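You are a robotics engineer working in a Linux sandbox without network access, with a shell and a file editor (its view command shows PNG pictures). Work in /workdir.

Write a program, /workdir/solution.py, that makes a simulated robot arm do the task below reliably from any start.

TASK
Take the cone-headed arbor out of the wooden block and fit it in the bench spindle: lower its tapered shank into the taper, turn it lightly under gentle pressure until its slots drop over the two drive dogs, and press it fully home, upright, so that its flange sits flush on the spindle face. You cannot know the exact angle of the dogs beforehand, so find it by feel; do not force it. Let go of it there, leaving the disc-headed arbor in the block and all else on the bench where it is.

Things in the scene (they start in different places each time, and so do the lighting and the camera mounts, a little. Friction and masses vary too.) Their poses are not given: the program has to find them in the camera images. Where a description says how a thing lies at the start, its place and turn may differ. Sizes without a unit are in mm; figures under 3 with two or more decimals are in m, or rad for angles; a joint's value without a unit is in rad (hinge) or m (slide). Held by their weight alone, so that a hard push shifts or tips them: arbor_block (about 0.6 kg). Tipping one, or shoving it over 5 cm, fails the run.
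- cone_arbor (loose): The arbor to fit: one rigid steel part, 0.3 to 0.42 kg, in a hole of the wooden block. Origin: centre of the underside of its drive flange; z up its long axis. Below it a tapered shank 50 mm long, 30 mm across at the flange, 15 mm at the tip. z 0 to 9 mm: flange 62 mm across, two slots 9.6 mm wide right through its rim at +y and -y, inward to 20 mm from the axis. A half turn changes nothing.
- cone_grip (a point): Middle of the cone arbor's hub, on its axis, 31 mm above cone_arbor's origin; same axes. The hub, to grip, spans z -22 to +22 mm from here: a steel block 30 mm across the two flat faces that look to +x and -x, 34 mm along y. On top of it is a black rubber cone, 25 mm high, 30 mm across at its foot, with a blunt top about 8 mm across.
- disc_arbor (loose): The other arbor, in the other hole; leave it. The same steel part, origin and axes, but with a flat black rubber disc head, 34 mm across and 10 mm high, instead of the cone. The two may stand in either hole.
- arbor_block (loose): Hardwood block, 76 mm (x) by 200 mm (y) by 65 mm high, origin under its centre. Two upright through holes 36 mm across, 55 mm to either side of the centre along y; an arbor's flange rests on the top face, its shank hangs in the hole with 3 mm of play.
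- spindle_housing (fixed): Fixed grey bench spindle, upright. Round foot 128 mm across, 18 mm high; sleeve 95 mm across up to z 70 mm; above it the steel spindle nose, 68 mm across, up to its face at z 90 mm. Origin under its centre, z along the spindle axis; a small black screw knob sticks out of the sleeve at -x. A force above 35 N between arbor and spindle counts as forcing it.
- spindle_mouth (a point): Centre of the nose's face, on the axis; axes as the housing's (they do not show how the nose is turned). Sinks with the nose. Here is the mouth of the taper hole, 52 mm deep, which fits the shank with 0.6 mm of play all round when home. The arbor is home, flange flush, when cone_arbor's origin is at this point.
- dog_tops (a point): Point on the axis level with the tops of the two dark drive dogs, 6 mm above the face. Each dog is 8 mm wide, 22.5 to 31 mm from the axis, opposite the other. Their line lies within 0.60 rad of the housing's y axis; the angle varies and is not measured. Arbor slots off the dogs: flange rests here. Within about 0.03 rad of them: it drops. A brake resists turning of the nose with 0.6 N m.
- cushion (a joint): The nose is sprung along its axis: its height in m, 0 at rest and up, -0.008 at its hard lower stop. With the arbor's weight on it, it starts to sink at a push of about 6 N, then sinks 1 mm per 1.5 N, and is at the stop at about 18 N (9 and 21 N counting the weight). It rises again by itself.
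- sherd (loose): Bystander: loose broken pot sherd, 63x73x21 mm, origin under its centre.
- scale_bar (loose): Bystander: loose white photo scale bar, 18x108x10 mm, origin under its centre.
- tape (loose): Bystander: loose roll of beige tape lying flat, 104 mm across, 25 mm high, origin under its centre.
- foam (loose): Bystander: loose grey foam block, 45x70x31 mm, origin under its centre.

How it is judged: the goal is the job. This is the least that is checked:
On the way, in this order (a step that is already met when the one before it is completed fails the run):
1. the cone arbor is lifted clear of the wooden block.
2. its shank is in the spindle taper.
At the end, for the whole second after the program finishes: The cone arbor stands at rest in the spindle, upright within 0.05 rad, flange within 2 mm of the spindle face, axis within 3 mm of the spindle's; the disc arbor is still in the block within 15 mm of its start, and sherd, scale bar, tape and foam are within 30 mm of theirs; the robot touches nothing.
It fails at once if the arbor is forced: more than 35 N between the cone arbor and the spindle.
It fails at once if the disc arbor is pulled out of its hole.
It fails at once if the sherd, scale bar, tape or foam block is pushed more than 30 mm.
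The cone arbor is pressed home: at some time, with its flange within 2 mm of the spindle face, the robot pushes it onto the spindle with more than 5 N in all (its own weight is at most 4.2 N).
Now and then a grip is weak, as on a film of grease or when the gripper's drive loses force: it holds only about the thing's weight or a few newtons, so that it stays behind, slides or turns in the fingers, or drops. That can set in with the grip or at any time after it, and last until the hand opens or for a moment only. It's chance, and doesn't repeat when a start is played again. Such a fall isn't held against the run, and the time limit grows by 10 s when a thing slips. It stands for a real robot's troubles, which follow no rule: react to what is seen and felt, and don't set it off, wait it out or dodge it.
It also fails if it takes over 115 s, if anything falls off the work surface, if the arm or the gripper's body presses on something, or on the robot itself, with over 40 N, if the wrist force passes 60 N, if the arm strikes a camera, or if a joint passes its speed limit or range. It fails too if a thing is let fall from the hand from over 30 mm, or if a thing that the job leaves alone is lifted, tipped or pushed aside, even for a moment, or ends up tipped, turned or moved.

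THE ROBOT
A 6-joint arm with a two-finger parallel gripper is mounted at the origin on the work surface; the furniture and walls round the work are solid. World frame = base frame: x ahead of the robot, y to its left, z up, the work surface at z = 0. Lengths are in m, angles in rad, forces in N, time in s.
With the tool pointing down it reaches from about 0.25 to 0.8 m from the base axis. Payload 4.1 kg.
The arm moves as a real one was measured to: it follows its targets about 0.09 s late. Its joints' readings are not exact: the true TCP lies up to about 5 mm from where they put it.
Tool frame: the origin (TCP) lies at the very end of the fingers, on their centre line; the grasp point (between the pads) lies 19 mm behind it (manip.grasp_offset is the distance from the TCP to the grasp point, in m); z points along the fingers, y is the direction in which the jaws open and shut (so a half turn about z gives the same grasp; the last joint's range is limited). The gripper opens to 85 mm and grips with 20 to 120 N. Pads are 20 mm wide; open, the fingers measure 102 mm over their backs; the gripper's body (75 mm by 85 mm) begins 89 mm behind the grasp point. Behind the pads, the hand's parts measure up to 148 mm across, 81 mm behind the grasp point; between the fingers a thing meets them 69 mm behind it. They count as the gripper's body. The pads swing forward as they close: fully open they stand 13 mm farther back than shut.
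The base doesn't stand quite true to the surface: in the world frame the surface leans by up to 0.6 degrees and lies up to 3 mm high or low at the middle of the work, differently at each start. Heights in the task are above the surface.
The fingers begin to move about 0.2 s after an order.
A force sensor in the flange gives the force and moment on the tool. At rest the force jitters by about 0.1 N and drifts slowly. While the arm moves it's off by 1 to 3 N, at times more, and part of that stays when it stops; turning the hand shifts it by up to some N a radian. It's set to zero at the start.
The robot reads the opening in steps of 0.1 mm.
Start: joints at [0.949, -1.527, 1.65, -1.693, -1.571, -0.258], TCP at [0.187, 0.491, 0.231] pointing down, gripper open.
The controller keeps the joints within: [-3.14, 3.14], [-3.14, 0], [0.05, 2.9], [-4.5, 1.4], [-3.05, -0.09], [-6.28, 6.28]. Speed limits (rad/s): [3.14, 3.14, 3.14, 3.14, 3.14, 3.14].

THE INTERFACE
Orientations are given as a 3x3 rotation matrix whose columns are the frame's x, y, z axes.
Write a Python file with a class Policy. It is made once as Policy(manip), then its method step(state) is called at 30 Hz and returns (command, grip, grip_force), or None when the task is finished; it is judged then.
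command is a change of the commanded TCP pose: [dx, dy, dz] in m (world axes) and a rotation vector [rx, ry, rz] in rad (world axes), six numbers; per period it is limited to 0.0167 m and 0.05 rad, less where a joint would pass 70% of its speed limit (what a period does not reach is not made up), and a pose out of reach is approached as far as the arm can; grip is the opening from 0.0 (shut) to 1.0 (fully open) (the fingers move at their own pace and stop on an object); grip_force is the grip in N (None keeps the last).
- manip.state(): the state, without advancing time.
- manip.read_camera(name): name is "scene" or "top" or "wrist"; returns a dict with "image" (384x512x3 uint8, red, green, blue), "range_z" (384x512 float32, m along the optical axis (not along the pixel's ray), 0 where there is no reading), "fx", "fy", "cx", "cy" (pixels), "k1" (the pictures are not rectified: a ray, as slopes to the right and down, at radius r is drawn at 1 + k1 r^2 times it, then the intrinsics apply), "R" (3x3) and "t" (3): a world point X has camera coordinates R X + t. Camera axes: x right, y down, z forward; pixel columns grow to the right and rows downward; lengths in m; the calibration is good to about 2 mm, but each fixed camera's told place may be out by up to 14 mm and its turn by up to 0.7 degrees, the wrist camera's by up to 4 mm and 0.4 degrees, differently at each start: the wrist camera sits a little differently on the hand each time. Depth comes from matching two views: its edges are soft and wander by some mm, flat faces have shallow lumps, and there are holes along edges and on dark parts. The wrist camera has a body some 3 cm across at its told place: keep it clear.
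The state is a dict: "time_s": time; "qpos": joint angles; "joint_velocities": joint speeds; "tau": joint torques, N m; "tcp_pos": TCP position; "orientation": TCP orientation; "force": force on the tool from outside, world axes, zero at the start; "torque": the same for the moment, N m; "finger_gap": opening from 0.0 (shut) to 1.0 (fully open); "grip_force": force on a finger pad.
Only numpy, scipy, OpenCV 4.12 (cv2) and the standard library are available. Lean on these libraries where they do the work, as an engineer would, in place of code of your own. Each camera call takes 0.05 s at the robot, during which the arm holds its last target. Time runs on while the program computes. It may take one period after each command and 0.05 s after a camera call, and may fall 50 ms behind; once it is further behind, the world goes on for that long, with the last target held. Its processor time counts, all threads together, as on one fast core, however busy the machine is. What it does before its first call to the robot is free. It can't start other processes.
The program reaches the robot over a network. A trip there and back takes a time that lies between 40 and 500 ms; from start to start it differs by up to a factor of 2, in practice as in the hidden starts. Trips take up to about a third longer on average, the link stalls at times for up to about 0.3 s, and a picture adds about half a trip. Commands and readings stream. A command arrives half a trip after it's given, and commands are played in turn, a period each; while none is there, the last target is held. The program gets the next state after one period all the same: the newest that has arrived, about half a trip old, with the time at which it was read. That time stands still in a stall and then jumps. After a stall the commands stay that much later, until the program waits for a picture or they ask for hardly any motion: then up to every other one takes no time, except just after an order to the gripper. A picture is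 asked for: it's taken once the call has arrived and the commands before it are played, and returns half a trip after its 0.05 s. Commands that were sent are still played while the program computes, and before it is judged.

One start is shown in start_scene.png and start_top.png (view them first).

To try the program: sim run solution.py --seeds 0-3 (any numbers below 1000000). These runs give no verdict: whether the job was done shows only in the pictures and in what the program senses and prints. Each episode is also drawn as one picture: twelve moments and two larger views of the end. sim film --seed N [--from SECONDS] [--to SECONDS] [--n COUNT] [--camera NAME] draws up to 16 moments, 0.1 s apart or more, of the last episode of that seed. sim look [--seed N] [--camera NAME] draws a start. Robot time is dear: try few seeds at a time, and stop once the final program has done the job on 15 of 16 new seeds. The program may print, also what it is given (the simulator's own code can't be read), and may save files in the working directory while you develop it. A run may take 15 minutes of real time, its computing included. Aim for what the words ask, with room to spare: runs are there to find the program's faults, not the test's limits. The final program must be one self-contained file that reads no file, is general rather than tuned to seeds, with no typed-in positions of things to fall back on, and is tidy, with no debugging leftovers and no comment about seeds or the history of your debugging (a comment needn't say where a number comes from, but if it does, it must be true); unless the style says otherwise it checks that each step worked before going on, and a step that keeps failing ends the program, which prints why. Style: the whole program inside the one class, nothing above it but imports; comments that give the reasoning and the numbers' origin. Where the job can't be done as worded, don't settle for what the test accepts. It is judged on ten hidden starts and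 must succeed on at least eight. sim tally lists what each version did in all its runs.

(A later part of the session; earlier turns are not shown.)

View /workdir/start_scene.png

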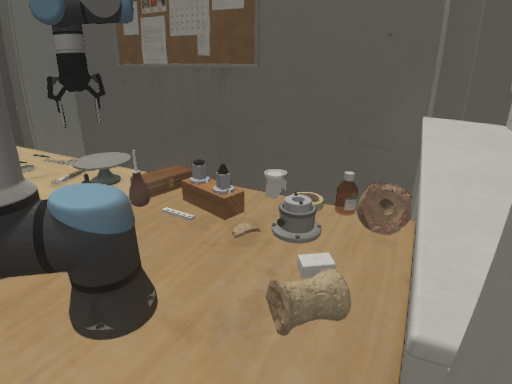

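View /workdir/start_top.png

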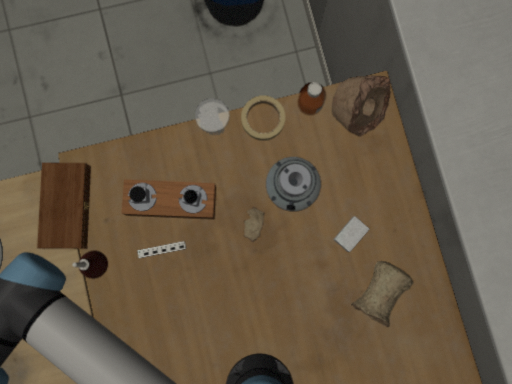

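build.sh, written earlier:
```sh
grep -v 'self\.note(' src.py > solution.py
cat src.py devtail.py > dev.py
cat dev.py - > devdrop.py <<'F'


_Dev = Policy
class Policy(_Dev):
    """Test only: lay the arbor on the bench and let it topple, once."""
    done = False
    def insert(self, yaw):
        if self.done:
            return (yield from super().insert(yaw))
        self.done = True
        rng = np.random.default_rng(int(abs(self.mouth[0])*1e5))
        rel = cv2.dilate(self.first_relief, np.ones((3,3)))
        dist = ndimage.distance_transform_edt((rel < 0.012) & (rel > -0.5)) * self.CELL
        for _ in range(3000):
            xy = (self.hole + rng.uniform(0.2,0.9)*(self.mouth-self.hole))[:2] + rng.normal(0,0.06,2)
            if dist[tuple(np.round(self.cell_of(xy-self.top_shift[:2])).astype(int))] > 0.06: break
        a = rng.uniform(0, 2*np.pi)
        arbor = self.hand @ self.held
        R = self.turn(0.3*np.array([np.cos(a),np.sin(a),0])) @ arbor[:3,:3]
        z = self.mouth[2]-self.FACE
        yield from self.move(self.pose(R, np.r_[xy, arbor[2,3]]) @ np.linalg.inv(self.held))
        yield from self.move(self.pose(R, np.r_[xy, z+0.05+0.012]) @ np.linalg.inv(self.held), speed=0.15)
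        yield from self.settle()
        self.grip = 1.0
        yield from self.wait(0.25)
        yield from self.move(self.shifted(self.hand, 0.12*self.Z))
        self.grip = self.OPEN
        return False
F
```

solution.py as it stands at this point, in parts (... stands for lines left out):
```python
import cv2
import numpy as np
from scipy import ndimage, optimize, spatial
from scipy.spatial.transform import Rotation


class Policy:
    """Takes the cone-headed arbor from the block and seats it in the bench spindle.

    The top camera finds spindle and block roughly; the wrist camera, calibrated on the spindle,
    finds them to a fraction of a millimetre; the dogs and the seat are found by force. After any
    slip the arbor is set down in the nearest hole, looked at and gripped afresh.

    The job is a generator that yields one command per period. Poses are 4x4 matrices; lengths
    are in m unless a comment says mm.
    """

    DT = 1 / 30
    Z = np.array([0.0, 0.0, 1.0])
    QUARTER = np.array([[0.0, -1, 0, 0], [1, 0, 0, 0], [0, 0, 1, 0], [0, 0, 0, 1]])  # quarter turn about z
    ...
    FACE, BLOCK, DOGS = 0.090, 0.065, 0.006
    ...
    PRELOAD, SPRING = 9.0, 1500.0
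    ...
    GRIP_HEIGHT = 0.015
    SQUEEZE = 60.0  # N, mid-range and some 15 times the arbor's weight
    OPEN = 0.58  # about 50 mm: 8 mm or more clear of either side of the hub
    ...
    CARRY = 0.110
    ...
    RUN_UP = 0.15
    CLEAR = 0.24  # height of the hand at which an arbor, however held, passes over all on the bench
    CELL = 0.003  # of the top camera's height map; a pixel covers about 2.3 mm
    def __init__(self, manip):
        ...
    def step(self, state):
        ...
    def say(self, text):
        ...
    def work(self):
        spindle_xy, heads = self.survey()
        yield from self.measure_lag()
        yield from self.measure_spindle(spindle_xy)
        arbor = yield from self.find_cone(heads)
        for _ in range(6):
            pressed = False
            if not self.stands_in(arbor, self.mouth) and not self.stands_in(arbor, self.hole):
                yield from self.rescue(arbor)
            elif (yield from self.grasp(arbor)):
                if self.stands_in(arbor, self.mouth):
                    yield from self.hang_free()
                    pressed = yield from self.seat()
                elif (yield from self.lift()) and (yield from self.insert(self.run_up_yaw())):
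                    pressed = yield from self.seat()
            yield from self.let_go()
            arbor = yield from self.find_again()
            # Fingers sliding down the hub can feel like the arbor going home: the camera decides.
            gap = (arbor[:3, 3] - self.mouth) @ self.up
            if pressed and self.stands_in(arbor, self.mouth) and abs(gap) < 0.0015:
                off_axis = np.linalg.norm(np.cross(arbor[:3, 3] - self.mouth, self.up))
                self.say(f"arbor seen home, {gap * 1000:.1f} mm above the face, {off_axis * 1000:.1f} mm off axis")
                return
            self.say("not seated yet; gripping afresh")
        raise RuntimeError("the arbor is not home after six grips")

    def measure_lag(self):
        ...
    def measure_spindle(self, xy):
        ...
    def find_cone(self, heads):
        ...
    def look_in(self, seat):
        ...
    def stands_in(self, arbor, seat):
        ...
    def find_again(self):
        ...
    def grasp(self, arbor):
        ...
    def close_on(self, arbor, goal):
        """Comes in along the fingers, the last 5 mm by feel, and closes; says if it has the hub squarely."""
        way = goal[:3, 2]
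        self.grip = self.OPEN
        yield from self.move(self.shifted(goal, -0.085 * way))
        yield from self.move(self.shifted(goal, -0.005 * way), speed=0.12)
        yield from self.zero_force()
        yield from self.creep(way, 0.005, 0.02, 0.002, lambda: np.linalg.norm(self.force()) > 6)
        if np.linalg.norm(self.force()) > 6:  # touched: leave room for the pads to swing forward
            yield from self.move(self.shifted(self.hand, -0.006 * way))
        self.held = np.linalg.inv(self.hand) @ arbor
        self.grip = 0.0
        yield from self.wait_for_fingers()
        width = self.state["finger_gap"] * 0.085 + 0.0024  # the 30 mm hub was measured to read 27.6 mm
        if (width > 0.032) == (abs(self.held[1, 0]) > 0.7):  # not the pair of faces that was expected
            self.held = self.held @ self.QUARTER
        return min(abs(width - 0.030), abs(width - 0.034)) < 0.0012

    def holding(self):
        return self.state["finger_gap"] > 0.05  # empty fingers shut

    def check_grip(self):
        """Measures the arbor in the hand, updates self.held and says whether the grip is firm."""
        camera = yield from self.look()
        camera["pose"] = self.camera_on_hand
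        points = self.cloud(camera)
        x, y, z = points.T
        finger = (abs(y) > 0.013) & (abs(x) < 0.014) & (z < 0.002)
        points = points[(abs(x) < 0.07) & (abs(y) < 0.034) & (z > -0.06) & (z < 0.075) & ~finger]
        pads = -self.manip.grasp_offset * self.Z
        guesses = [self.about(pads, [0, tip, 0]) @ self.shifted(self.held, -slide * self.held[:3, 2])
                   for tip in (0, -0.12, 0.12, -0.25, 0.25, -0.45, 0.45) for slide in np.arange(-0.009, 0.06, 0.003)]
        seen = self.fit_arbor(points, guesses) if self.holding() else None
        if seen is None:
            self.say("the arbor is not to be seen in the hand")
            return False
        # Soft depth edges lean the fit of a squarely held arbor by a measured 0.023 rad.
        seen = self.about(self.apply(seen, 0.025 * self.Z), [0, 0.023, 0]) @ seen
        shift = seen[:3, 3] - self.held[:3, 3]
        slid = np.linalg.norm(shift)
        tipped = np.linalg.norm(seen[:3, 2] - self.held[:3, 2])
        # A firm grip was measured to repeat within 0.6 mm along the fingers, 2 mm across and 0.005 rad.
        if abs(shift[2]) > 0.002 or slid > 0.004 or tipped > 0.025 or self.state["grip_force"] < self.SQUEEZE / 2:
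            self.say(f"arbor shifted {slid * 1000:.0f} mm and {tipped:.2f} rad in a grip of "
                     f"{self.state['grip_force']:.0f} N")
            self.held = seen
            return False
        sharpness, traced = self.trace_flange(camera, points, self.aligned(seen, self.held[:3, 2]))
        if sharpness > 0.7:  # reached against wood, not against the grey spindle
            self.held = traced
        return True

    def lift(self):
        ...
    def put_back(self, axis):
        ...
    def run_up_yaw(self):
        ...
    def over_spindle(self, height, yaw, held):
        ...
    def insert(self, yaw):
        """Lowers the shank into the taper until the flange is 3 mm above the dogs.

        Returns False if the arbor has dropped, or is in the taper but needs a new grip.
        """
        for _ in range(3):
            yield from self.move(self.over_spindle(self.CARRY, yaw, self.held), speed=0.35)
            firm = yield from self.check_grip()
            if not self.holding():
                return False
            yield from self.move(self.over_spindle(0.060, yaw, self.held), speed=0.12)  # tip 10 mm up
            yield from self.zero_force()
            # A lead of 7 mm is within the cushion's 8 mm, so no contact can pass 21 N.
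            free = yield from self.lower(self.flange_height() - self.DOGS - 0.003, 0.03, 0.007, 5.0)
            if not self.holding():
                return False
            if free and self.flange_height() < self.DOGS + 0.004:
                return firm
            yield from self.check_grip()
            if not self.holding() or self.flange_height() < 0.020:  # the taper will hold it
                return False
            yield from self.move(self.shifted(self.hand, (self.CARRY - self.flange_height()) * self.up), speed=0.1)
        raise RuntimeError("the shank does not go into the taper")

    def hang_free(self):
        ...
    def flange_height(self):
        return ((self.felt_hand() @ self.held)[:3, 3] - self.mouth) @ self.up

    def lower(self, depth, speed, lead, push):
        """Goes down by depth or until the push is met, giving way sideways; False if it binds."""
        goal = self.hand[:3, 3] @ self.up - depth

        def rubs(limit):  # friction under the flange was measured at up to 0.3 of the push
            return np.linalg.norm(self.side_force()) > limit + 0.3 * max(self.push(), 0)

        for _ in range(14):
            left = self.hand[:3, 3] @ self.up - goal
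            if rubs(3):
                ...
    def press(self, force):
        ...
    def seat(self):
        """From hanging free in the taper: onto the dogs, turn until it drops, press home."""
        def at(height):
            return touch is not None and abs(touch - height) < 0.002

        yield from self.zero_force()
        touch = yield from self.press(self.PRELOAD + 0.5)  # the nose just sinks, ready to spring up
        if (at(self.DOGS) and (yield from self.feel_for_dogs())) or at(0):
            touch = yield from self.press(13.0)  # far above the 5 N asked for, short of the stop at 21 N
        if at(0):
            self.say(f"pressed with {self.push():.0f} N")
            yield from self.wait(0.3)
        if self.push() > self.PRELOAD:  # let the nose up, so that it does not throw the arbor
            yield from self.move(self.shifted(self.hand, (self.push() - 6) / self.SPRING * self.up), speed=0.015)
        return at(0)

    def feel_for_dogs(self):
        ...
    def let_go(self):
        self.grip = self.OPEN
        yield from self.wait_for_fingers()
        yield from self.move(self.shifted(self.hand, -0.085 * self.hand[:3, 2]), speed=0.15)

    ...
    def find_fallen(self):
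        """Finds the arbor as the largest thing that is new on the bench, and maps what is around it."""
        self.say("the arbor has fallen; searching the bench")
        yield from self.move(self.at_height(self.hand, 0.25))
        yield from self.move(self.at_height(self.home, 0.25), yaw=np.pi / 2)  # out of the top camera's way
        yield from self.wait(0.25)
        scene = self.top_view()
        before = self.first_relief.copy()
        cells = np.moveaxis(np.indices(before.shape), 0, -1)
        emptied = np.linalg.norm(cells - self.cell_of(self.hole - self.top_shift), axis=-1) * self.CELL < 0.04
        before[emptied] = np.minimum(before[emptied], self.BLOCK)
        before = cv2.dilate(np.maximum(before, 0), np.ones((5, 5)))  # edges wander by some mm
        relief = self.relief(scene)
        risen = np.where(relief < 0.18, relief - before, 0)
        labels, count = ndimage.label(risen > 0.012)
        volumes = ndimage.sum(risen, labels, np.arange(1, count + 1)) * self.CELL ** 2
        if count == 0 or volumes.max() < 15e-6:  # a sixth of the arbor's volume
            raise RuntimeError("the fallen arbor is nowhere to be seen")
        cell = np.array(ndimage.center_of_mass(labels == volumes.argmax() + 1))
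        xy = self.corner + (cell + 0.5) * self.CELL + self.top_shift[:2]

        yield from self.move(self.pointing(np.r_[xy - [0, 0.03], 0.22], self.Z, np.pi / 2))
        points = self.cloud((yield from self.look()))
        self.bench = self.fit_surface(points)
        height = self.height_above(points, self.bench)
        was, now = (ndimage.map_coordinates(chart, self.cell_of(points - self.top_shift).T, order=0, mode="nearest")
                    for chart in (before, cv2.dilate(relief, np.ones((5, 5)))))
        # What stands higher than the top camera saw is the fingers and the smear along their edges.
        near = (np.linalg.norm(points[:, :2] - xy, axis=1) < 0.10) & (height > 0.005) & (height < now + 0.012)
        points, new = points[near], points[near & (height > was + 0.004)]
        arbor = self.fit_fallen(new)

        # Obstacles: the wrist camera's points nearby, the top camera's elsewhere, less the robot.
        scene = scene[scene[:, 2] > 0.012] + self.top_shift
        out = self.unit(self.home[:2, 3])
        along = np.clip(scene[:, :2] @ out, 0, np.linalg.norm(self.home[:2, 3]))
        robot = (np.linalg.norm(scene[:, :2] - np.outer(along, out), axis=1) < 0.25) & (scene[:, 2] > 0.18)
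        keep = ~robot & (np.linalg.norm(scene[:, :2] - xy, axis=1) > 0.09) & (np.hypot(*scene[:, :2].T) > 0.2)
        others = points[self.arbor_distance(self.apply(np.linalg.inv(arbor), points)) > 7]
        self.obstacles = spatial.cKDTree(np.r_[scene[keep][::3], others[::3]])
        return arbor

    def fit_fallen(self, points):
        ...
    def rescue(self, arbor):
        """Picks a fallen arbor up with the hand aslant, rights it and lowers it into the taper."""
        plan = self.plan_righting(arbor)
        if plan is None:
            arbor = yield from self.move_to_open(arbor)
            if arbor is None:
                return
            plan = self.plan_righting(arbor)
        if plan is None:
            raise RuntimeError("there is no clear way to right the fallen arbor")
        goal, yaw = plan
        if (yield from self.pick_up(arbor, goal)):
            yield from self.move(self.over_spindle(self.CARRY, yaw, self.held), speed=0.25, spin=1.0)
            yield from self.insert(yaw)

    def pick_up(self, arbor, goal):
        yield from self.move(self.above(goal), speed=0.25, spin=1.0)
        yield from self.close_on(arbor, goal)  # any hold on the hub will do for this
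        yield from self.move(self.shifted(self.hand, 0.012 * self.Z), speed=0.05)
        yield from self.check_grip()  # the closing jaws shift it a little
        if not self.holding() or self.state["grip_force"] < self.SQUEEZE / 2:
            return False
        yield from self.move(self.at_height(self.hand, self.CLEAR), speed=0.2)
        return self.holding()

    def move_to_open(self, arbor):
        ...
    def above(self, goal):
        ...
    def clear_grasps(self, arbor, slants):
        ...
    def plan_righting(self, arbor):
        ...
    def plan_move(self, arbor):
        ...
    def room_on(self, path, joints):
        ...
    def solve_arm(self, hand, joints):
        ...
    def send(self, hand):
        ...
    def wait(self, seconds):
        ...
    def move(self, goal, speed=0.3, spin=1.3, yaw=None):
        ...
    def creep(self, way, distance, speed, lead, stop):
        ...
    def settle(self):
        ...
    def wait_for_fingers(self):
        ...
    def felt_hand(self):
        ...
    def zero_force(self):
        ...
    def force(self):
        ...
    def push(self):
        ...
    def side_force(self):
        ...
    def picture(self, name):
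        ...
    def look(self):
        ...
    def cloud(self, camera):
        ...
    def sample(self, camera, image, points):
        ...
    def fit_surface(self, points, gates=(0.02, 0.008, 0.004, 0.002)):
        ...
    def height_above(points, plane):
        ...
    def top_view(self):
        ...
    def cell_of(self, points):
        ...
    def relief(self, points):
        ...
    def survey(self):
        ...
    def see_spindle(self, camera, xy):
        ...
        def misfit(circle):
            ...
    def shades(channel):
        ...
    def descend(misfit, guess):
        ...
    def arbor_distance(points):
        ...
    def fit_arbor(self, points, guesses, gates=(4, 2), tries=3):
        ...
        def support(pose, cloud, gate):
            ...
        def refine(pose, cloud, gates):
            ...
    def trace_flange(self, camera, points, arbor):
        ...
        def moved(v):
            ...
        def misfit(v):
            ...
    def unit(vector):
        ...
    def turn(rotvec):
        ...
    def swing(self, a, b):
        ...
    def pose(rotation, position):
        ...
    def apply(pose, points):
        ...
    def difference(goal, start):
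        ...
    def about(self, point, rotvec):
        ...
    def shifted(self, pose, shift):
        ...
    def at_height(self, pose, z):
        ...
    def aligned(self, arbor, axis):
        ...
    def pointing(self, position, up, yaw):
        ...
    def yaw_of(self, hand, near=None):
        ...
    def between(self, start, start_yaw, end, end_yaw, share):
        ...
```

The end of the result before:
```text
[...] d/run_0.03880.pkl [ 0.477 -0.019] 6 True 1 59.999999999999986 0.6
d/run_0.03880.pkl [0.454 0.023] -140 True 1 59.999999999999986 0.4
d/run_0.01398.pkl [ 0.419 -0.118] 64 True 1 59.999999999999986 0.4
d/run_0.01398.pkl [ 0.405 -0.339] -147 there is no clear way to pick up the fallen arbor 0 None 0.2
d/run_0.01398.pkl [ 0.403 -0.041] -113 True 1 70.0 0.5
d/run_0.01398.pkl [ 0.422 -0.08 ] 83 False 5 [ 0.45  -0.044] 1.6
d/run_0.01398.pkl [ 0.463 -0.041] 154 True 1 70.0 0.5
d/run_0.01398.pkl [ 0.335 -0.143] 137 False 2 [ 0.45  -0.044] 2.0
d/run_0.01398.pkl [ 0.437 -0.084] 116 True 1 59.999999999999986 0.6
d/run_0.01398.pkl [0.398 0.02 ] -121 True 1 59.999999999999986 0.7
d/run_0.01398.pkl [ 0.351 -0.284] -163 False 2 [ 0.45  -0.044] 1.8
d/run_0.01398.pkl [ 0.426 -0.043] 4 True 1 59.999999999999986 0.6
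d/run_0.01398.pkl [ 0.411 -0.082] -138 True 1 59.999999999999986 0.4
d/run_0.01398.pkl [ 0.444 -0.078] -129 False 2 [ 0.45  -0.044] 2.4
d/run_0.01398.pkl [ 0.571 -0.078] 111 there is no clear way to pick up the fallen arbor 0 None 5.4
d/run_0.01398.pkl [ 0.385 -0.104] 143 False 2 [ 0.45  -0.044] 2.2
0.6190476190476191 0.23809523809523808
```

```bash
cd /workdir; sed -i "s/> 0.085: break/> 0.085 - max(0,_-1000)*1.5e-5: break/" build.sh; sh build.sh; sim run devdrop.py --seeds 12-13
```

```text
seed 12: ran (87.64 s, 1.09 s of it while the program computed)
  peaks (forces smoothed over 0.04 s; joint_speed as a share of its limit): {'wrist_N': 10.97, 'joint_speed': 0.51}
  printed:
    0.0 match 0.8988
    18.8 width 0.0299
    19.8 grip 0.0005 0.0039 [-0.0005  0.      0.0152] [-0.0001 -0.0039 -1.    ] [ 0.9998  0.0185 -0.0001]
    21.4 grip 0.0005 0.0015 [-0.0005 -0.0001  0.0151] [-0.0012 -0.001  -1.    ] [ 0.9999  0.0161 -0.0012]
     32.0 s: the arbor has fallen; searching the bench
     39.1 s: not seated yet; gripping afresh
    39.1 plan 80.0 [-1.     -1.      0.0127 -1.     -1.     -1.     -1.     -1.     -1.     -1.     -1.     -1.    ]
    45.6 width 0.0283
    46.5 grip 0.0015 0.0151 [ 0.0321 -0.      0.0035] [-0.9873 -0.0015 -0.1588] [ 0.1588  0.0007 -0.9873]
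    53.0 grip 0.0084 0.075 [0.029 0.    0.01 ] [-0.969  -0.0005 -0.2469] [ 0.2469 -0.0036 -0.969 ]
     53.0 s: arbor shifted 8 mm and 0.07 rad in a grip of 63 N
    56.3 side [1.1418 8.1501 3.4537] 0.0098
    56.8 side [0.2886 3.3659 0.7138] 0.0097
     61.8 s: not seated yet; gripping afresh
    65.3 width 0.0298
    71.2 press -0.0043 -0.0032 [-2.2149  0.2603 10.5777]
     73.9 s: not seated yet; gripping afresh
    77.4 width 0.0298
    79.2 press 0.0053 0.0065 [-2.6254  1.6753 10.7002]
     80.9 s: push of 11 N fell away after a turn of 0.10 rad
    82.9 press -0.0024 0.0013 [-2.7762  0.8138 14.5622]
     82.9 s: pressed with 15 N
     86.1 s: arbor seen home, 0.3 mm above the face, 0.2 mm off axis
    d/run_0.01398.pkl
seed 13: ran (82.83 s, 1.38 s of it while the program computed)
  peaks (forces smoothed over 0.04 s; joint_speed as a share of its limit): {'wrist_N': 10.77, 'joint_speed': 0.49}
  printed:
    0.0 match 0.8961
    19.7 width 0.0299
    20.8 grip 0.0005 0.0029 [-0.0004 -0.0001  0.0153] [-0.0026 -0.0013 -1.    ] [ 0.9998  0.0215 -0.0026]
    22.6 grip 0.0004 0.0028 [-0.0005 -0.0001  0.0153] [-0.0016 -0.0023 -1.    ] [ 0.9997  0.0248 -0.0016]
     33.8 s: the arbor has fallen; searching the bench
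     40.5 s: not seated yet; gripping afresh
    40.5 plan 70.0 [-1.      0.05    0.0145  0.0087  0.0121 -1.     -1.      0.0181 -1.     -1.     -1.     -1.    ]
    48.4 width 0.0291
    49.5 grip 0.0018 0.0175 [0.0303 0.     0.0033] [-0.9455 -0.0007 -0.3255] [ 0.3255 -0.0038 -0.9455]
    56.7 grip 0.0015 0.0196 [0.0306 0.0001 0.0032] [-0.9461 -0.0044 -0.324 ] [ 0.324  -0.0036 -0.9461]
    61.0 side [2.9017 4.6992 2.1289] 0.009
     65.9 s: not seated yet; gripping afresh
    69.9 width 0.0298
    72.8 press 0.0055 0.0074 [-1.65    0.9179 11.8795]
     75.2 s: push of 12 N fell away after a turn of 0.14 rad
    77.8 press -0.0026 0.0013 [-2.3125  1.1067 14.8176]
     77.8 s: pressed with 15 N
     81.3 s: arbor seen home, 0.4 mm above the face, 0.3 mm off axis
    d/run_0.04815.pkl
seed 12 drawn, picture: /workdir/pics/film_22_12.png
seed 13 drawn, picture: /workdir/pics/film_22_13.png
2 run
```

```bash
cd /workdir; python3 - <<'E'
s=open('/workdir/src.py').read()
a='''        def at(height):
            return touch is not None and abs(touch - height) < 0.002
'''
assert a in s
s=s.replace(a,'''        def at(height):  # within just under half the dogs' height
            return touch is not None and abs(touch - height) < 0.0028
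''')
open('/workdir/src.py','w').write(s)
E
sh build.sh; cat devdrop.py - > devturn.py <<'E'

_D2 = Policy
class Policy(_D2):
    first = True
    def plan_righting(self, a):
        if self.first:
            self.first = False
            return None
        return super().plan_righting(a)
E
cat dev.py - > devfall.py <<'E'

_D2 = Policy
class Policy(_D2):
    n = None
    def insert(self, yaw):
        if self.n is None: self.n = 0
        return (yield from super().insert(yaw))
    def step(self, s):
        r = super().step(s)
        if self.n is not None and r is not None:
            self.n += 1
            if 12 < self.n < 26: r = (r[0], 0.45, r[2])
        return r
E
sim run devturn.py --seeds 13; sim run devfall.py --seeds 14
```

```text
seed 13: ran (129.12 s, 2.01 s of it while the program computed)
  peaks (forces smoothed over 0.04 s; joint_speed as a share of its limit): {'wrist_N': 10.85, 'joint_speed': 0.61}
  printed:
    0.0 match 0.8961
    19.7 width 0.0299
    20.8 grip 0.0005 0.0042 [-0.0005  0.      0.0152] [-0.0017 -0.0038 -1.    ] [-0.9998 -0.0207  0.0018]
    22.7 grip 0.0004 0.0053 [-0.0004  0.0001  0.0153] [-0.0019 -0.005  -1.    ] [-0.9997 -0.0251  0.002 ]
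     33.8 s: the arbor has fallen; searching the bench
     40.4 s: not seated yet; gripping afresh
    40.4 plan 60.0 [-1.     -1.      0.0312  0.0199  0.0284 -1.     -1.      0.0373 -1.     -1.     -1.     -1.    ]
    47.3 width 0.0305
    48.4 grip 0.0117 0.0221 [ 0.0334 -0.     -0.0032] [-0.9884 -0.0014  0.1518] [-0.1518  0.0022 -0.9884]
     48.4 s: arbor shifted 12 mm and 0.02 rad in a grip of 32 N
     57.0 s: the arbor has fallen; searching the bench
     63.6 s: not seated yet; gripping afresh
    63.6 plan 60.0 [-1.     -1.      0.0316  0.0199  0.0291 -1.     -1.      0.0381 -1.     -1.     -1.     -1.    ]
    71.6 width 0.0295
    72.7 grip 0.0006 0.023 [ 0.0336 -0.0004 -0.0205] [-0.9809  0.0092  0.1944] [-0.1943  0.0075 -0.9809]
    86.9 plan 60.0 [-1.      0.0229  0.0319  0.0199  0.0287 -1.     -1.      0.0372 -1.     -1.     -1.     -1.    ]
    93.1 width 0.0285
    94.2 grip 0.0016 0.0154 [ 0.0281 -0.      0.0148] [-0.8736 -0.0008 -0.4866] [ 0.4866 -0.014  -0.8735]
    99.4 grip 0.0013 0.0185 [0.0284 0.     0.0146] [-0.8751  0.     -0.4839] [ 0.4838 -0.0146 -0.875 ]
    103.8 side [-5.4395 -3.808   2.7535] 0.009
    111.5 s: not seated yet; gripping afresh
    116.1 width 0.0298
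    119.2 press 0.0053 0.0072 [-2.3507  0.7815 11.8851]
    121.4 s: push of 12 N fell away after a turn of 0.13 rad
    124.0 press -0.0028 0.0011 [-2.943   0.2006 14.776 ]
    124.0 s: pressed with 15 N
    127.6 s: arbor seen home, 0.4 mm above the face, 0.4 mm off axis
    d/run_0.04815.pkl
seed 13 drawn, picture: /workdir/pics/film_23_13.png
1 run
seed 14: ran (78.23 s, 1.27 s of it while the program computed)
  peaks (forces smoothed over 0.04 s; joint_speed as a share of its limit): {'wrist_N': 11.02, 'joint_speed': 0.47}
  printed:
    0.0 match 0.9189
    19.5 width 0.0301
    20.5 grip 0.0002 0.001 [-0.0002 -0.      0.0151] [-0.0009 -0.0004 -1.    ] [ 1.      0.002  -0.0009]
    22.2 grip 0.0004 0.0018 [-0.0001 -0.0002  0.0151] [-0.0015 -0.001  -1.    ] [ 1.      0.0049 -0.0015]
     24.4 s: the arbor is not to be seen in the hand
     30.0 s: the arbor has fallen; searching the bench
     38.1 s: not seated yet; gripping afresh
    38.1 plan 50.0 [-1.      0.0479  0.0334  0.0344  0.0485 -1.      0.0573 -1.     -1.     -1.     -1.     -1.    ]
    43.7 width 0.0297
    44.8 grip 0.0007 0.0214 [0.0264 0.0002 0.0075] [-0.7787 -0.0078 -0.6274] [ 0.6274  0.0002 -0.7787]
    50.8 grip 0.0008 0.0224 [0.0266 0.0002 0.0074] [-0.7796 -0.0069 -0.6263] [ 0.6263 -0.0085 -0.7795]
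     58.5 s: not seated yet; gripping afresh
    62.3 width 0.0299
    67.2 press 0.0054 0.0071 [-1.9141  1.9979 11.4842]
     69.1 s: push of 12 N fell away after a turn of 0.12 rad
    71.5 press -0.0027 0.0011 [-2.9775  3.9728 14.7622]
     71.5 s: pressed with 15 N
     76.7 s: arbor seen home, 0.4 mm above the face, 0.4 mm off axis
    d/run_0.04399.pkl
seed 14 drawn, picture: /workdir/pics/film_24_14.png
1 run
```

```bash
cd /workdir; python3 - <<'E'
s=open('/workdir/src.py').read()
def R(a,b,n=1):
    global s
    assert s.count(a)==n,a
    s=s.replace(a,b)
R('''        yield from self.move(self.shifted(self.hand, 0.012 * self.Z), speed=0.05)
        yield from self.check_grip()  # the closing jaws shift it a little
        if not self.holding() or self.state["grip_force"] < self.SQUEEZE / 2:
            return False
''','''        planned = self.held
        yield from self.move(self.shifted(self.hand, 0.012 * self.Z), speed=0.05)
        yield from self.check_grip()
        # The closing jaws shift it by up to 4 mm; more than 7 mm means that it is staying behind.
        if not self.holding() or self.slack() or np.linalg.norm(self.held[:3, 3] - planned[:3, 3]) > 0.007:
            return False
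''')
R('''or self.state["grip_force"] < self.SQUEEZE / 2:''','''or self.slack():''')
R('''    def check_grip(self):''','''    def slack(self):
        return self.state["grip_force"] < 0.75 * self.SQUEEZE  # a sound grip reads 0.9 of it or more

    def check_grip(self):''')
R("speed=0.25, spin=1.0","speed=0.22, spin=0.85",3)
R('''        yield from self.wait_for_fingers()
        yield from self.move(self.shifted(self.hand, -0.085''','''        yield from self.wait_for_fingers()
        if self.state["finger_gap"] < self.OPEN - 0.1:
            raise RuntimeError("the fingers do not open")
        yield from self.move(self.shifted(self.hand, -0.085''')
R("# A firm grip was measured to repeat within 0.6 mm along the fingers, 2 mm across and 0.005 rad.","# A firm grip reads the same to about 0.6 mm along the fingers, 2 mm across and 0.005 rad.")
R("was measured at up to 0.3 of the push","was measured at about 0.3 of the push")
R("so no contact can pass 21 N.","so the push stays under 21 N.")
R("a sixth of the arbor's volume","about a seventh of the arbor's volume")
R('''            self.say("not seated yet; gripping afresh")''','''            self.say("not yet pressed home; gripping afresh")''')
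R('''slip the arbor is set down in the nearest hole, looked at and gripped afresh.
''','''slip the arbor is set down in the nearest hole, looked at and gripped afresh; if it has
    fallen on the bench, it is picked up with the hand aslant and stood in the spindle first.
''')
open('/workdir/src.py','w').write(s)
E
sh build.sh; python3 -m pyflakes solution.py 2>&1 | head; awk 'length>122' solution.py; wc -l solution.py; sim run solution.py --seeds 100-105
```

```text
        spots = spots[on_bench & (abs(np.hypot(*spots.T) - 0.42) < 0.10) & (np.linalg.norm(spots - arbor[:2, 3], axis=1) < 0.3)]
        finger = ((6, 29, -5, 9), (-6, 29, -5, 9), (0, 29, -22, 13), (0, 30, -42, 14), (0, 38, -66, 19), (0, 50, -100, 27))
961 solution.py
seed 100: ran (37.53 s, 0.36 s of it while the program computed)
  peaks (forces smoothed over 0.04 s; joint_speed as a share of its limit): {'wrist_N': 12.11, 'joint_speed': 0.41}
  printed:
     30.3 s: push of 12 N fell away after a turn of 0.14 rad
     32.7 s: pressed with 15 N
     36.1 s: arbor seen home, 0.4 mm above the face, 0.3 mm off axis
seed 101: ran (37.46 s, 0.64 s of it while the program computed)
  peaks (forces smoothed over 0.04 s; joint_speed as a share of its limit): {'wrist_N': 11.57, 'joint_speed': 0.41}
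  printed:
     30.4 s: push of 11 N fell away after a turn of 0.14 rad
     32.6 s: pressed with 15 N
     36.0 s: arbor seen home, 0.3 mm above the face, 0.4 mm off axis
seed 102: ran (48.78 s, 0.67 s of it while the program computed)
  peaks (forces smoothed over 0.04 s; joint_speed as a share of its limit): {'wrist_N': 11.76, 'joint_speed': 0.41}
  printed:
     20.0 s: arbor shifted 7 mm and 0.00 rad in a grip of 67 N
     24.6 s: not yet pressed home; gripping afresh
     41.2 s: push of 12 N fell away after a turn of 0.15 rad
     43.8 s: pressed with 15 N
     47.2 s: arbor seen home, 0.3 mm above the face, 0.5 mm off axis
seed 103: ran (38.29 s, 0.46 s of it while the program computed)
  peaks (forces smoothed over 0.04 s; joint_speed as a share of its limit): {'wrist_N': 11.84, 'joint_speed': 0.41}
  printed:
     30.9 s: push of 12 N fell away after a turn of 0.14 rad
     33.3 s: pressed with 15 N
     36.8 s: arbor seen home, 0.4 mm above the face, 0.3 mm off axis
seed 104: ran (37.53 s, 0.27 s of it while the program computed)
  peaks (forces smoothed over 0.04 s; joint_speed as a share of its limit): {'wrist_N': 11.39, 'joint_speed': 0.41}
  printed:
     30.5 s: push of 12 N fell away after a turn of 0.15 rad
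     32.8 s: pressed with 15 N
     36.1 s: arbor seen home, 0.4 mm above the face, 0.3 mm off axis
seed 105: ran (37.65 s, 0.45 s of it while the program computed)
  peaks (forces smoothed over 0.04 s; joint_speed as a share of its limit): {'wrist_N': 10.8, 'joint_speed': 0.41}
  printed:
     30.6 s: push of 12 N fell away after a turn of 0.14 rad
     32.8 s: pressed with 14 N
     36.1 s: arbor seen home, 0.2 mm above the face, 0.2 mm off axis
seed 100 drawn, picture: /workdir/pics/film_30_100.png
seed 101 drawn, picture: /workdir/pics/film_30_101.png
seed 102 drawn, picture: /workdir/pics/film_30_102.png
seed 103 drawn, picture: /workdir/pics/film_30_103.png
seed 104 drawn, picture: /workdir/pics/film_30_104.png
seed 105 drawn, picture: /workdir/pics/film_30_105.png
6 run
```

```bash
cd /workdir; sim run solution.py --seeds 106-110 | grep -v drawn
```

View /workdir/pics/film_30_102.png

```text
seed 106: ran (37.38 s, 0.48 s of it while the program computed)
  peaks (forces smoothed over 0.04 s; joint_speed as a share of its limit): {'wrist_N': 11.2, 'joint_speed': 0.41}
  printed:
     30.1 s: push of 12 N fell away after a turn of 0.15 rad
     32.5 s: pressed with 14 N
     35.9 s: arbor seen home, 0.4 mm above the face, 0.2 mm off axis
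seed 107: ran (37.54 s, 0.41 s of it while the program computed)
  peaks (forces smoothed over 0.04 s; joint_speed as a share of its limit): {'wrist_N': 11.07, 'joint_speed': 0.41}
  printed:
     30.7 s: push of 11 N fell away after a turn of 0.14 rad
     32.8 s: pressed with 14 N
     36.1 s: arbor seen home, 0.4 mm above the face, 0.3 mm off axis
seed 108: ran (42.14 s, 0.42 s of it while the program computed)
  peaks (forces smoothed over 0.04 s; joint_speed as a share of its limit): {'wrist_N': 12.65, 'joint_speed': 0.41}
  printed:
     33.9 s: push of 11 N fell away after a turn of 0.14 rad
     37.0 s: pressed with 15 N
     40.6 s: arbor seen home, 0.3 mm above the face, 0.3 mm off axis
seed 109: ran (51.25 s, 0.78 s of it while the program computed)
  peaks (forces smoothed over 0.04 s; joint_speed as a share of its limit): {'wrist_N': 12.54, 'joint_speed': 0.41}
  printed:
     20.8 s: arbor shifted 7 mm and 0.00 rad in a grip of 67 N
     27.4 s: not yet pressed home; gripping afresh
     43.6 s: push of 11 N fell away after a turn of 0.14 rad
     46.2 s: pressed with 15 N
     49.7 s: arbor seen home, 0.3 mm above the face, 0.2 mm off axis
seed 110: ran (53.99 s, 0.76 s of it while the program computed)
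  peaks (forces smoothed over 0.04 s; joint_speed as a share of its limit): {'wrist_N': 11.39, 'joint_speed': 0.41}
  printed:
     34.4 s: push of 11 N fell away after a turn of 0.12 rad
     41.4 s: not yet pressed home; gripping afresh
     48.8 s: pressed with 15 N
     52.4 s: arbor seen home, 0.3 mm above the face, 0.4 mm off axis
5 run
```

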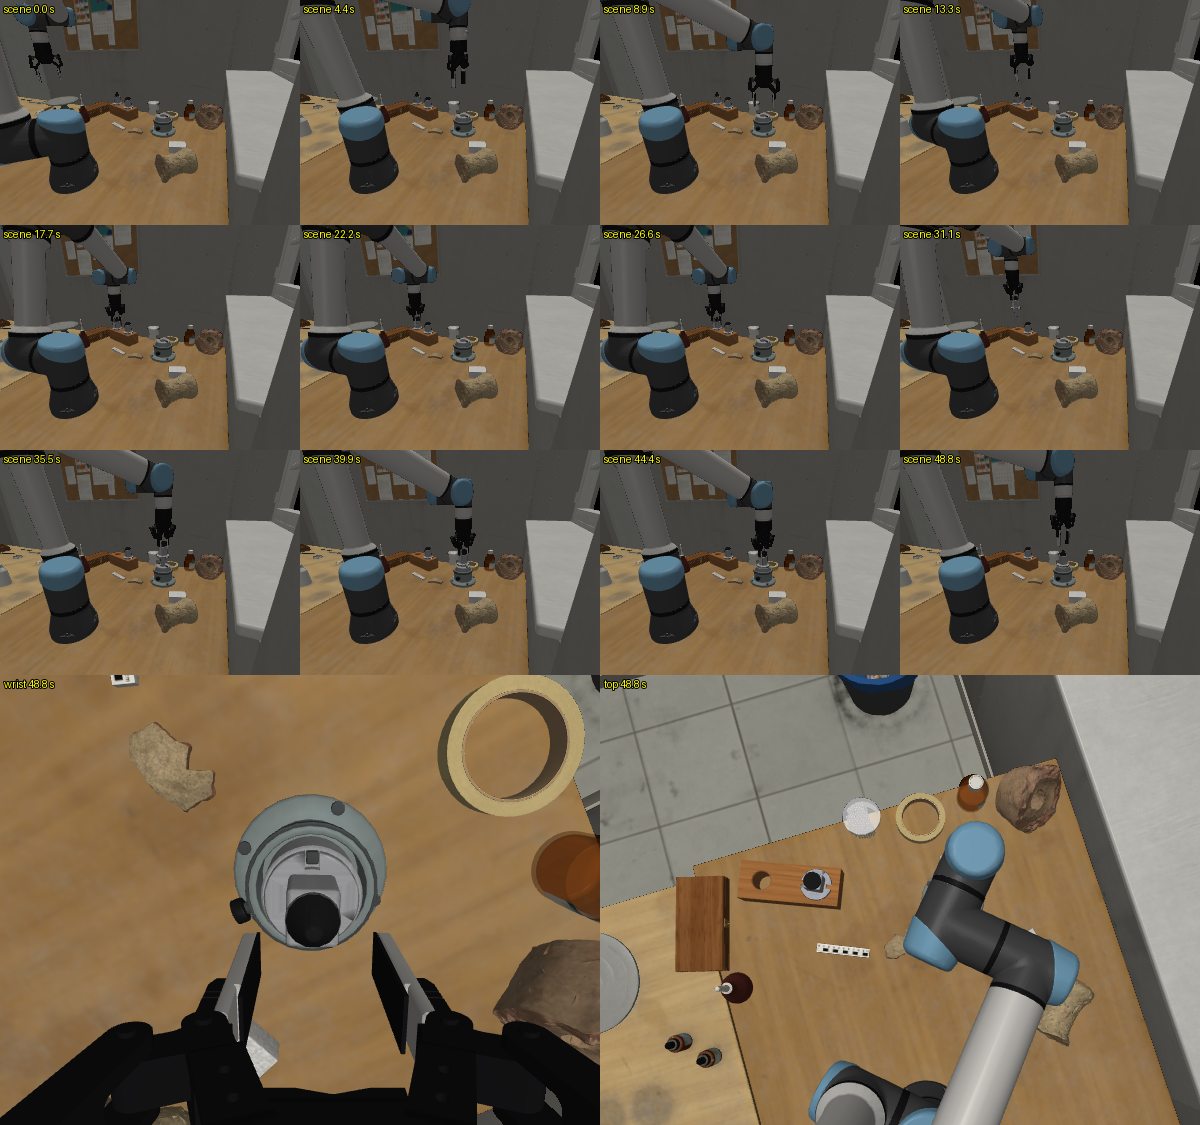

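```bash
cd /workdir; sim run solution.py --seeds 111-115 | grep -v drawn; python3 - <<'E'
import cv2,numpy as np,glob
T=[]
for s in range(100,116):
    im=cv2.imread(glob.glob(f'pics/film_*_{s}.png')[0])
    t=np.hstack([cv2.resize(im[775:975,200:420],(220,200)),cv2.resize(im[740:1060,660:1120],(288,200))])
    T.append(cv2.putText(t,str(s),(3,16),0,.55,(0,255,255),2))
cv2.imwrite('m.png',np.vstack([np.hstack(T[i:i+4]) for i in range(0,16,4)]))
E
sim tally | tail -20; grep -n "note\|seed\|open(" solution.py; head -8 solution.py
```

View /workdir/m.png

```text
seed 111: ran (36.32 s, 0.28 s of it while the program computed)
  peaks (forces smoothed over 0.04 s; joint_speed as a share of its limit): {'wrist_N': 11.19, 'joint_speed': 0.41}
  printed:
     29.6 s: push of 12 N fell away after a turn of 0.12 rad
     31.6 s: pressed with 15 N
     34.9 s: arbor seen home, 0.3 mm above the face, 0.3 mm off axis
seed 112: ran (37.64 s, 0.32 s of it while the program computed)
  peaks (forces smoothed over 0.04 s; joint_speed as a share of its limit): {'wrist_N': 10.91, 'joint_speed': 0.48}
  printed:
     30.3 s: push of 12 N fell away after a turn of 0.15 rad
     32.7 s: pressed with 15 N
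     36.1 s: arbor seen home, 0.3 mm above the face, 0.4 mm off axis
seed 113: ran (38.22 s, 0.33 s of it while the program computed)
  peaks (forces smoothed over 0.04 s; joint_speed as a share of its limit): {'wrist_N': 11.7, 'joint_speed': 0.41}
  printed:
     31.1 s: push of 12 N fell away after a turn of 0.13 rad
     33.4 s: pressed with 15 N
     36.7 s: arbor seen home, 0.3 mm above the face, 0.3 mm off axis
seed 114: ran (40.7 s, 0.28 s of it while the program computed)
  peaks (forces smoothed over 0.04 s; joint_speed as a share of its limit): {'wrist_N': 12.6, 'joint_speed': 0.41}
  printed:
     33.0 s: push of 12 N fell away after a turn of 0.14 rad
     35.7 s: pressed with 15 N
     39.2 s: arbor seen home, 0.3 mm above the face, 0.2 mm off axis
seed 115: ran (43.32 s, 0.29 s of it while the program computed)
  peaks (forces smoothed over 0.04 s; joint_speed as a share of its limit): {'wrist_N': 11.38, 'joint_speed': 0.41}
  printed:
     35.2 s: push of 11 N fell away after a turn of 0.14 rad
     38.3 s: pressed with 15 N
     41.8 s: arbor seen home, 0.4 mm above the face, 0.5 mm off axis
5 run
version 1, dump.py: 4 runs, on seeds 0-3; peak wrist force 0 N, highest fall 0 mm, largest shift of a thing to be left alone 0 mm
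version 2, collect.py: 3 runs, on seeds 0-2; peak wrist force 2 N, highest fall 0 mm, largest shift of a thing to be left alone 0 mm
version 3, dev.py: 2 runs, on seeds 0-1; peak wrist force 12 N, highest fall 0 mm, largest shift of a thing to be left alone 0 mm
version 4, dev.py: 6 runs, on seeds 2-7; peak wrist force 13 N, highest fall 0 mm, largest shift of a thing to be left alone 0 mm
version 5, devdrop.py: 2 runs, on seeds 8-9; peak wrist force 11 N, highest fall 6 mm, largest shift of a thing to be left alone 39 mm
version 6, devdrop.py: 3 runs, on seeds 10-12; peak wrist force 63 N, highest fall 8 mm, largest shift of a thing to be left alone 6 mm
version 7, devdrop.py: 2 runs, on seeds 12-13; peak wrist force 11 N, highest fall 7 mm, largest shift of a thing to be left alone 20 mm
version 8, devturn.py: 1 runs, on seeds 13; peak wrist force 11 N, highest fall 8 mm, largest shift of a thing to be left alone 0 mm
version 9, devfall.py: 1 runs, on seeds 14; peak wrist force 11 N, highest fall 118 mm, largest shift of a thing to be left alone 10 mm
version 10, solution.py as it stands: 16 runs, on seeds 100-115; peak wrist force 13 N, highest fall 0 mm, largest shift of a thing to be left alone 0 mm
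462:            arbor = yield from self.move_to_open(arbor)
485:    def move_to_open(self, arbor):
import cv2
import numpy as np
from scipy import ndimage, optimize, spatial
from scipy.spatial.transform import Rotation


class Policy:
    """Takes the cone-headed arbor from the block and seats it in the bench spindle.
```

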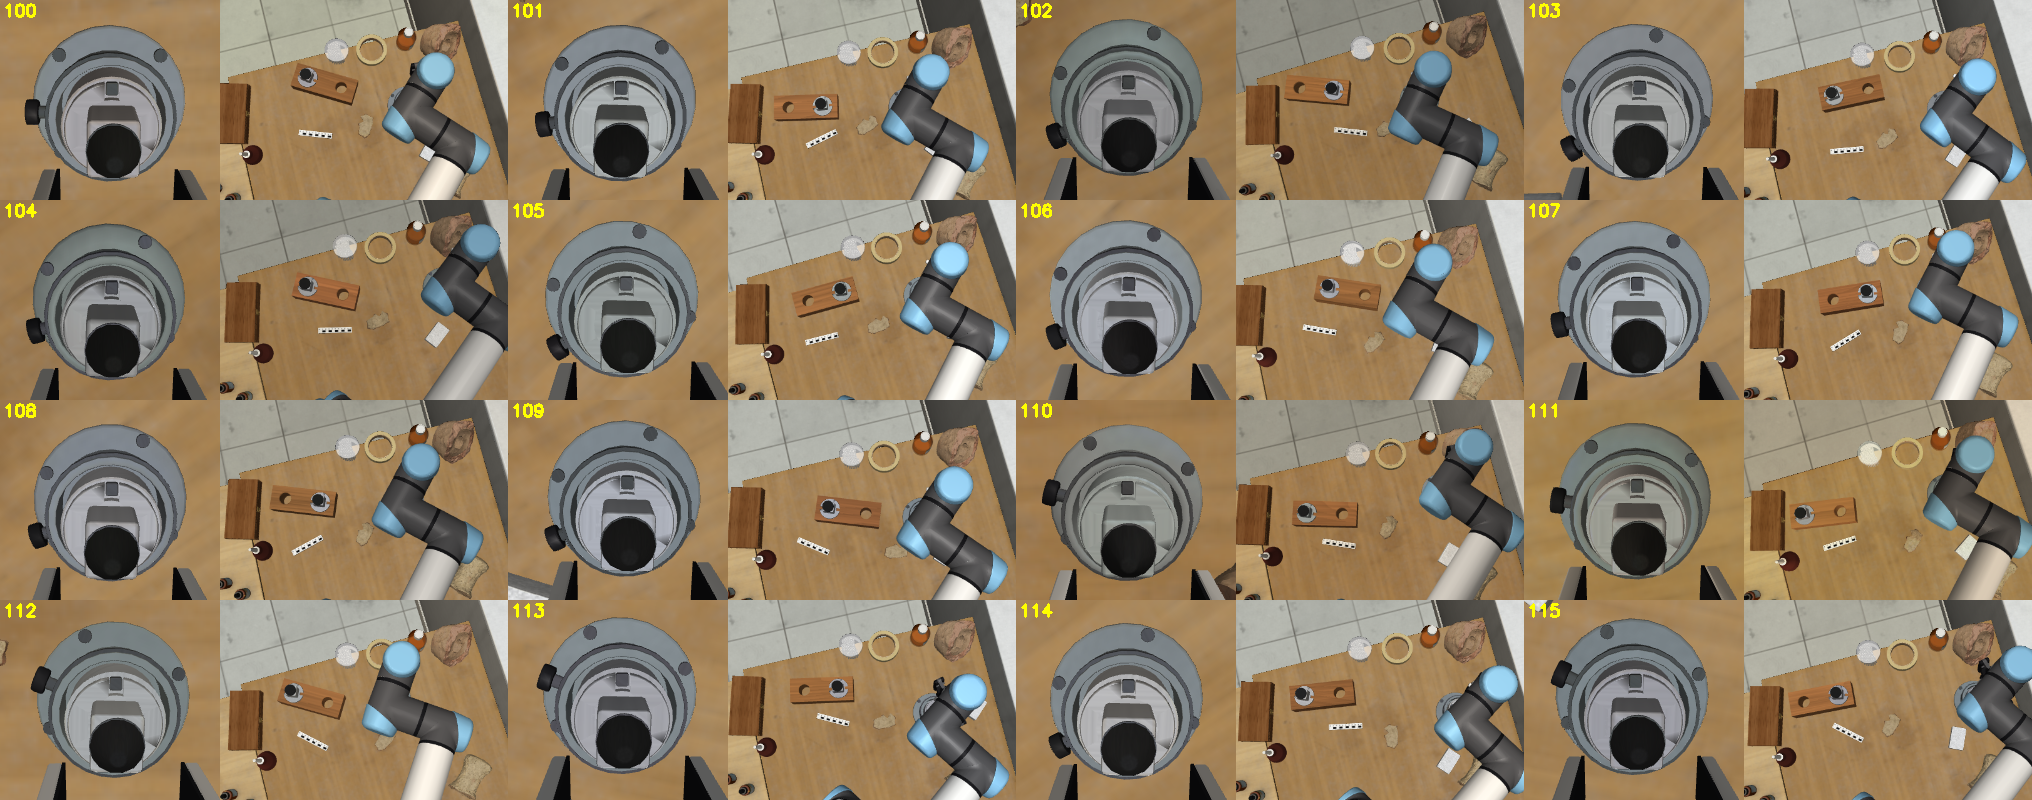

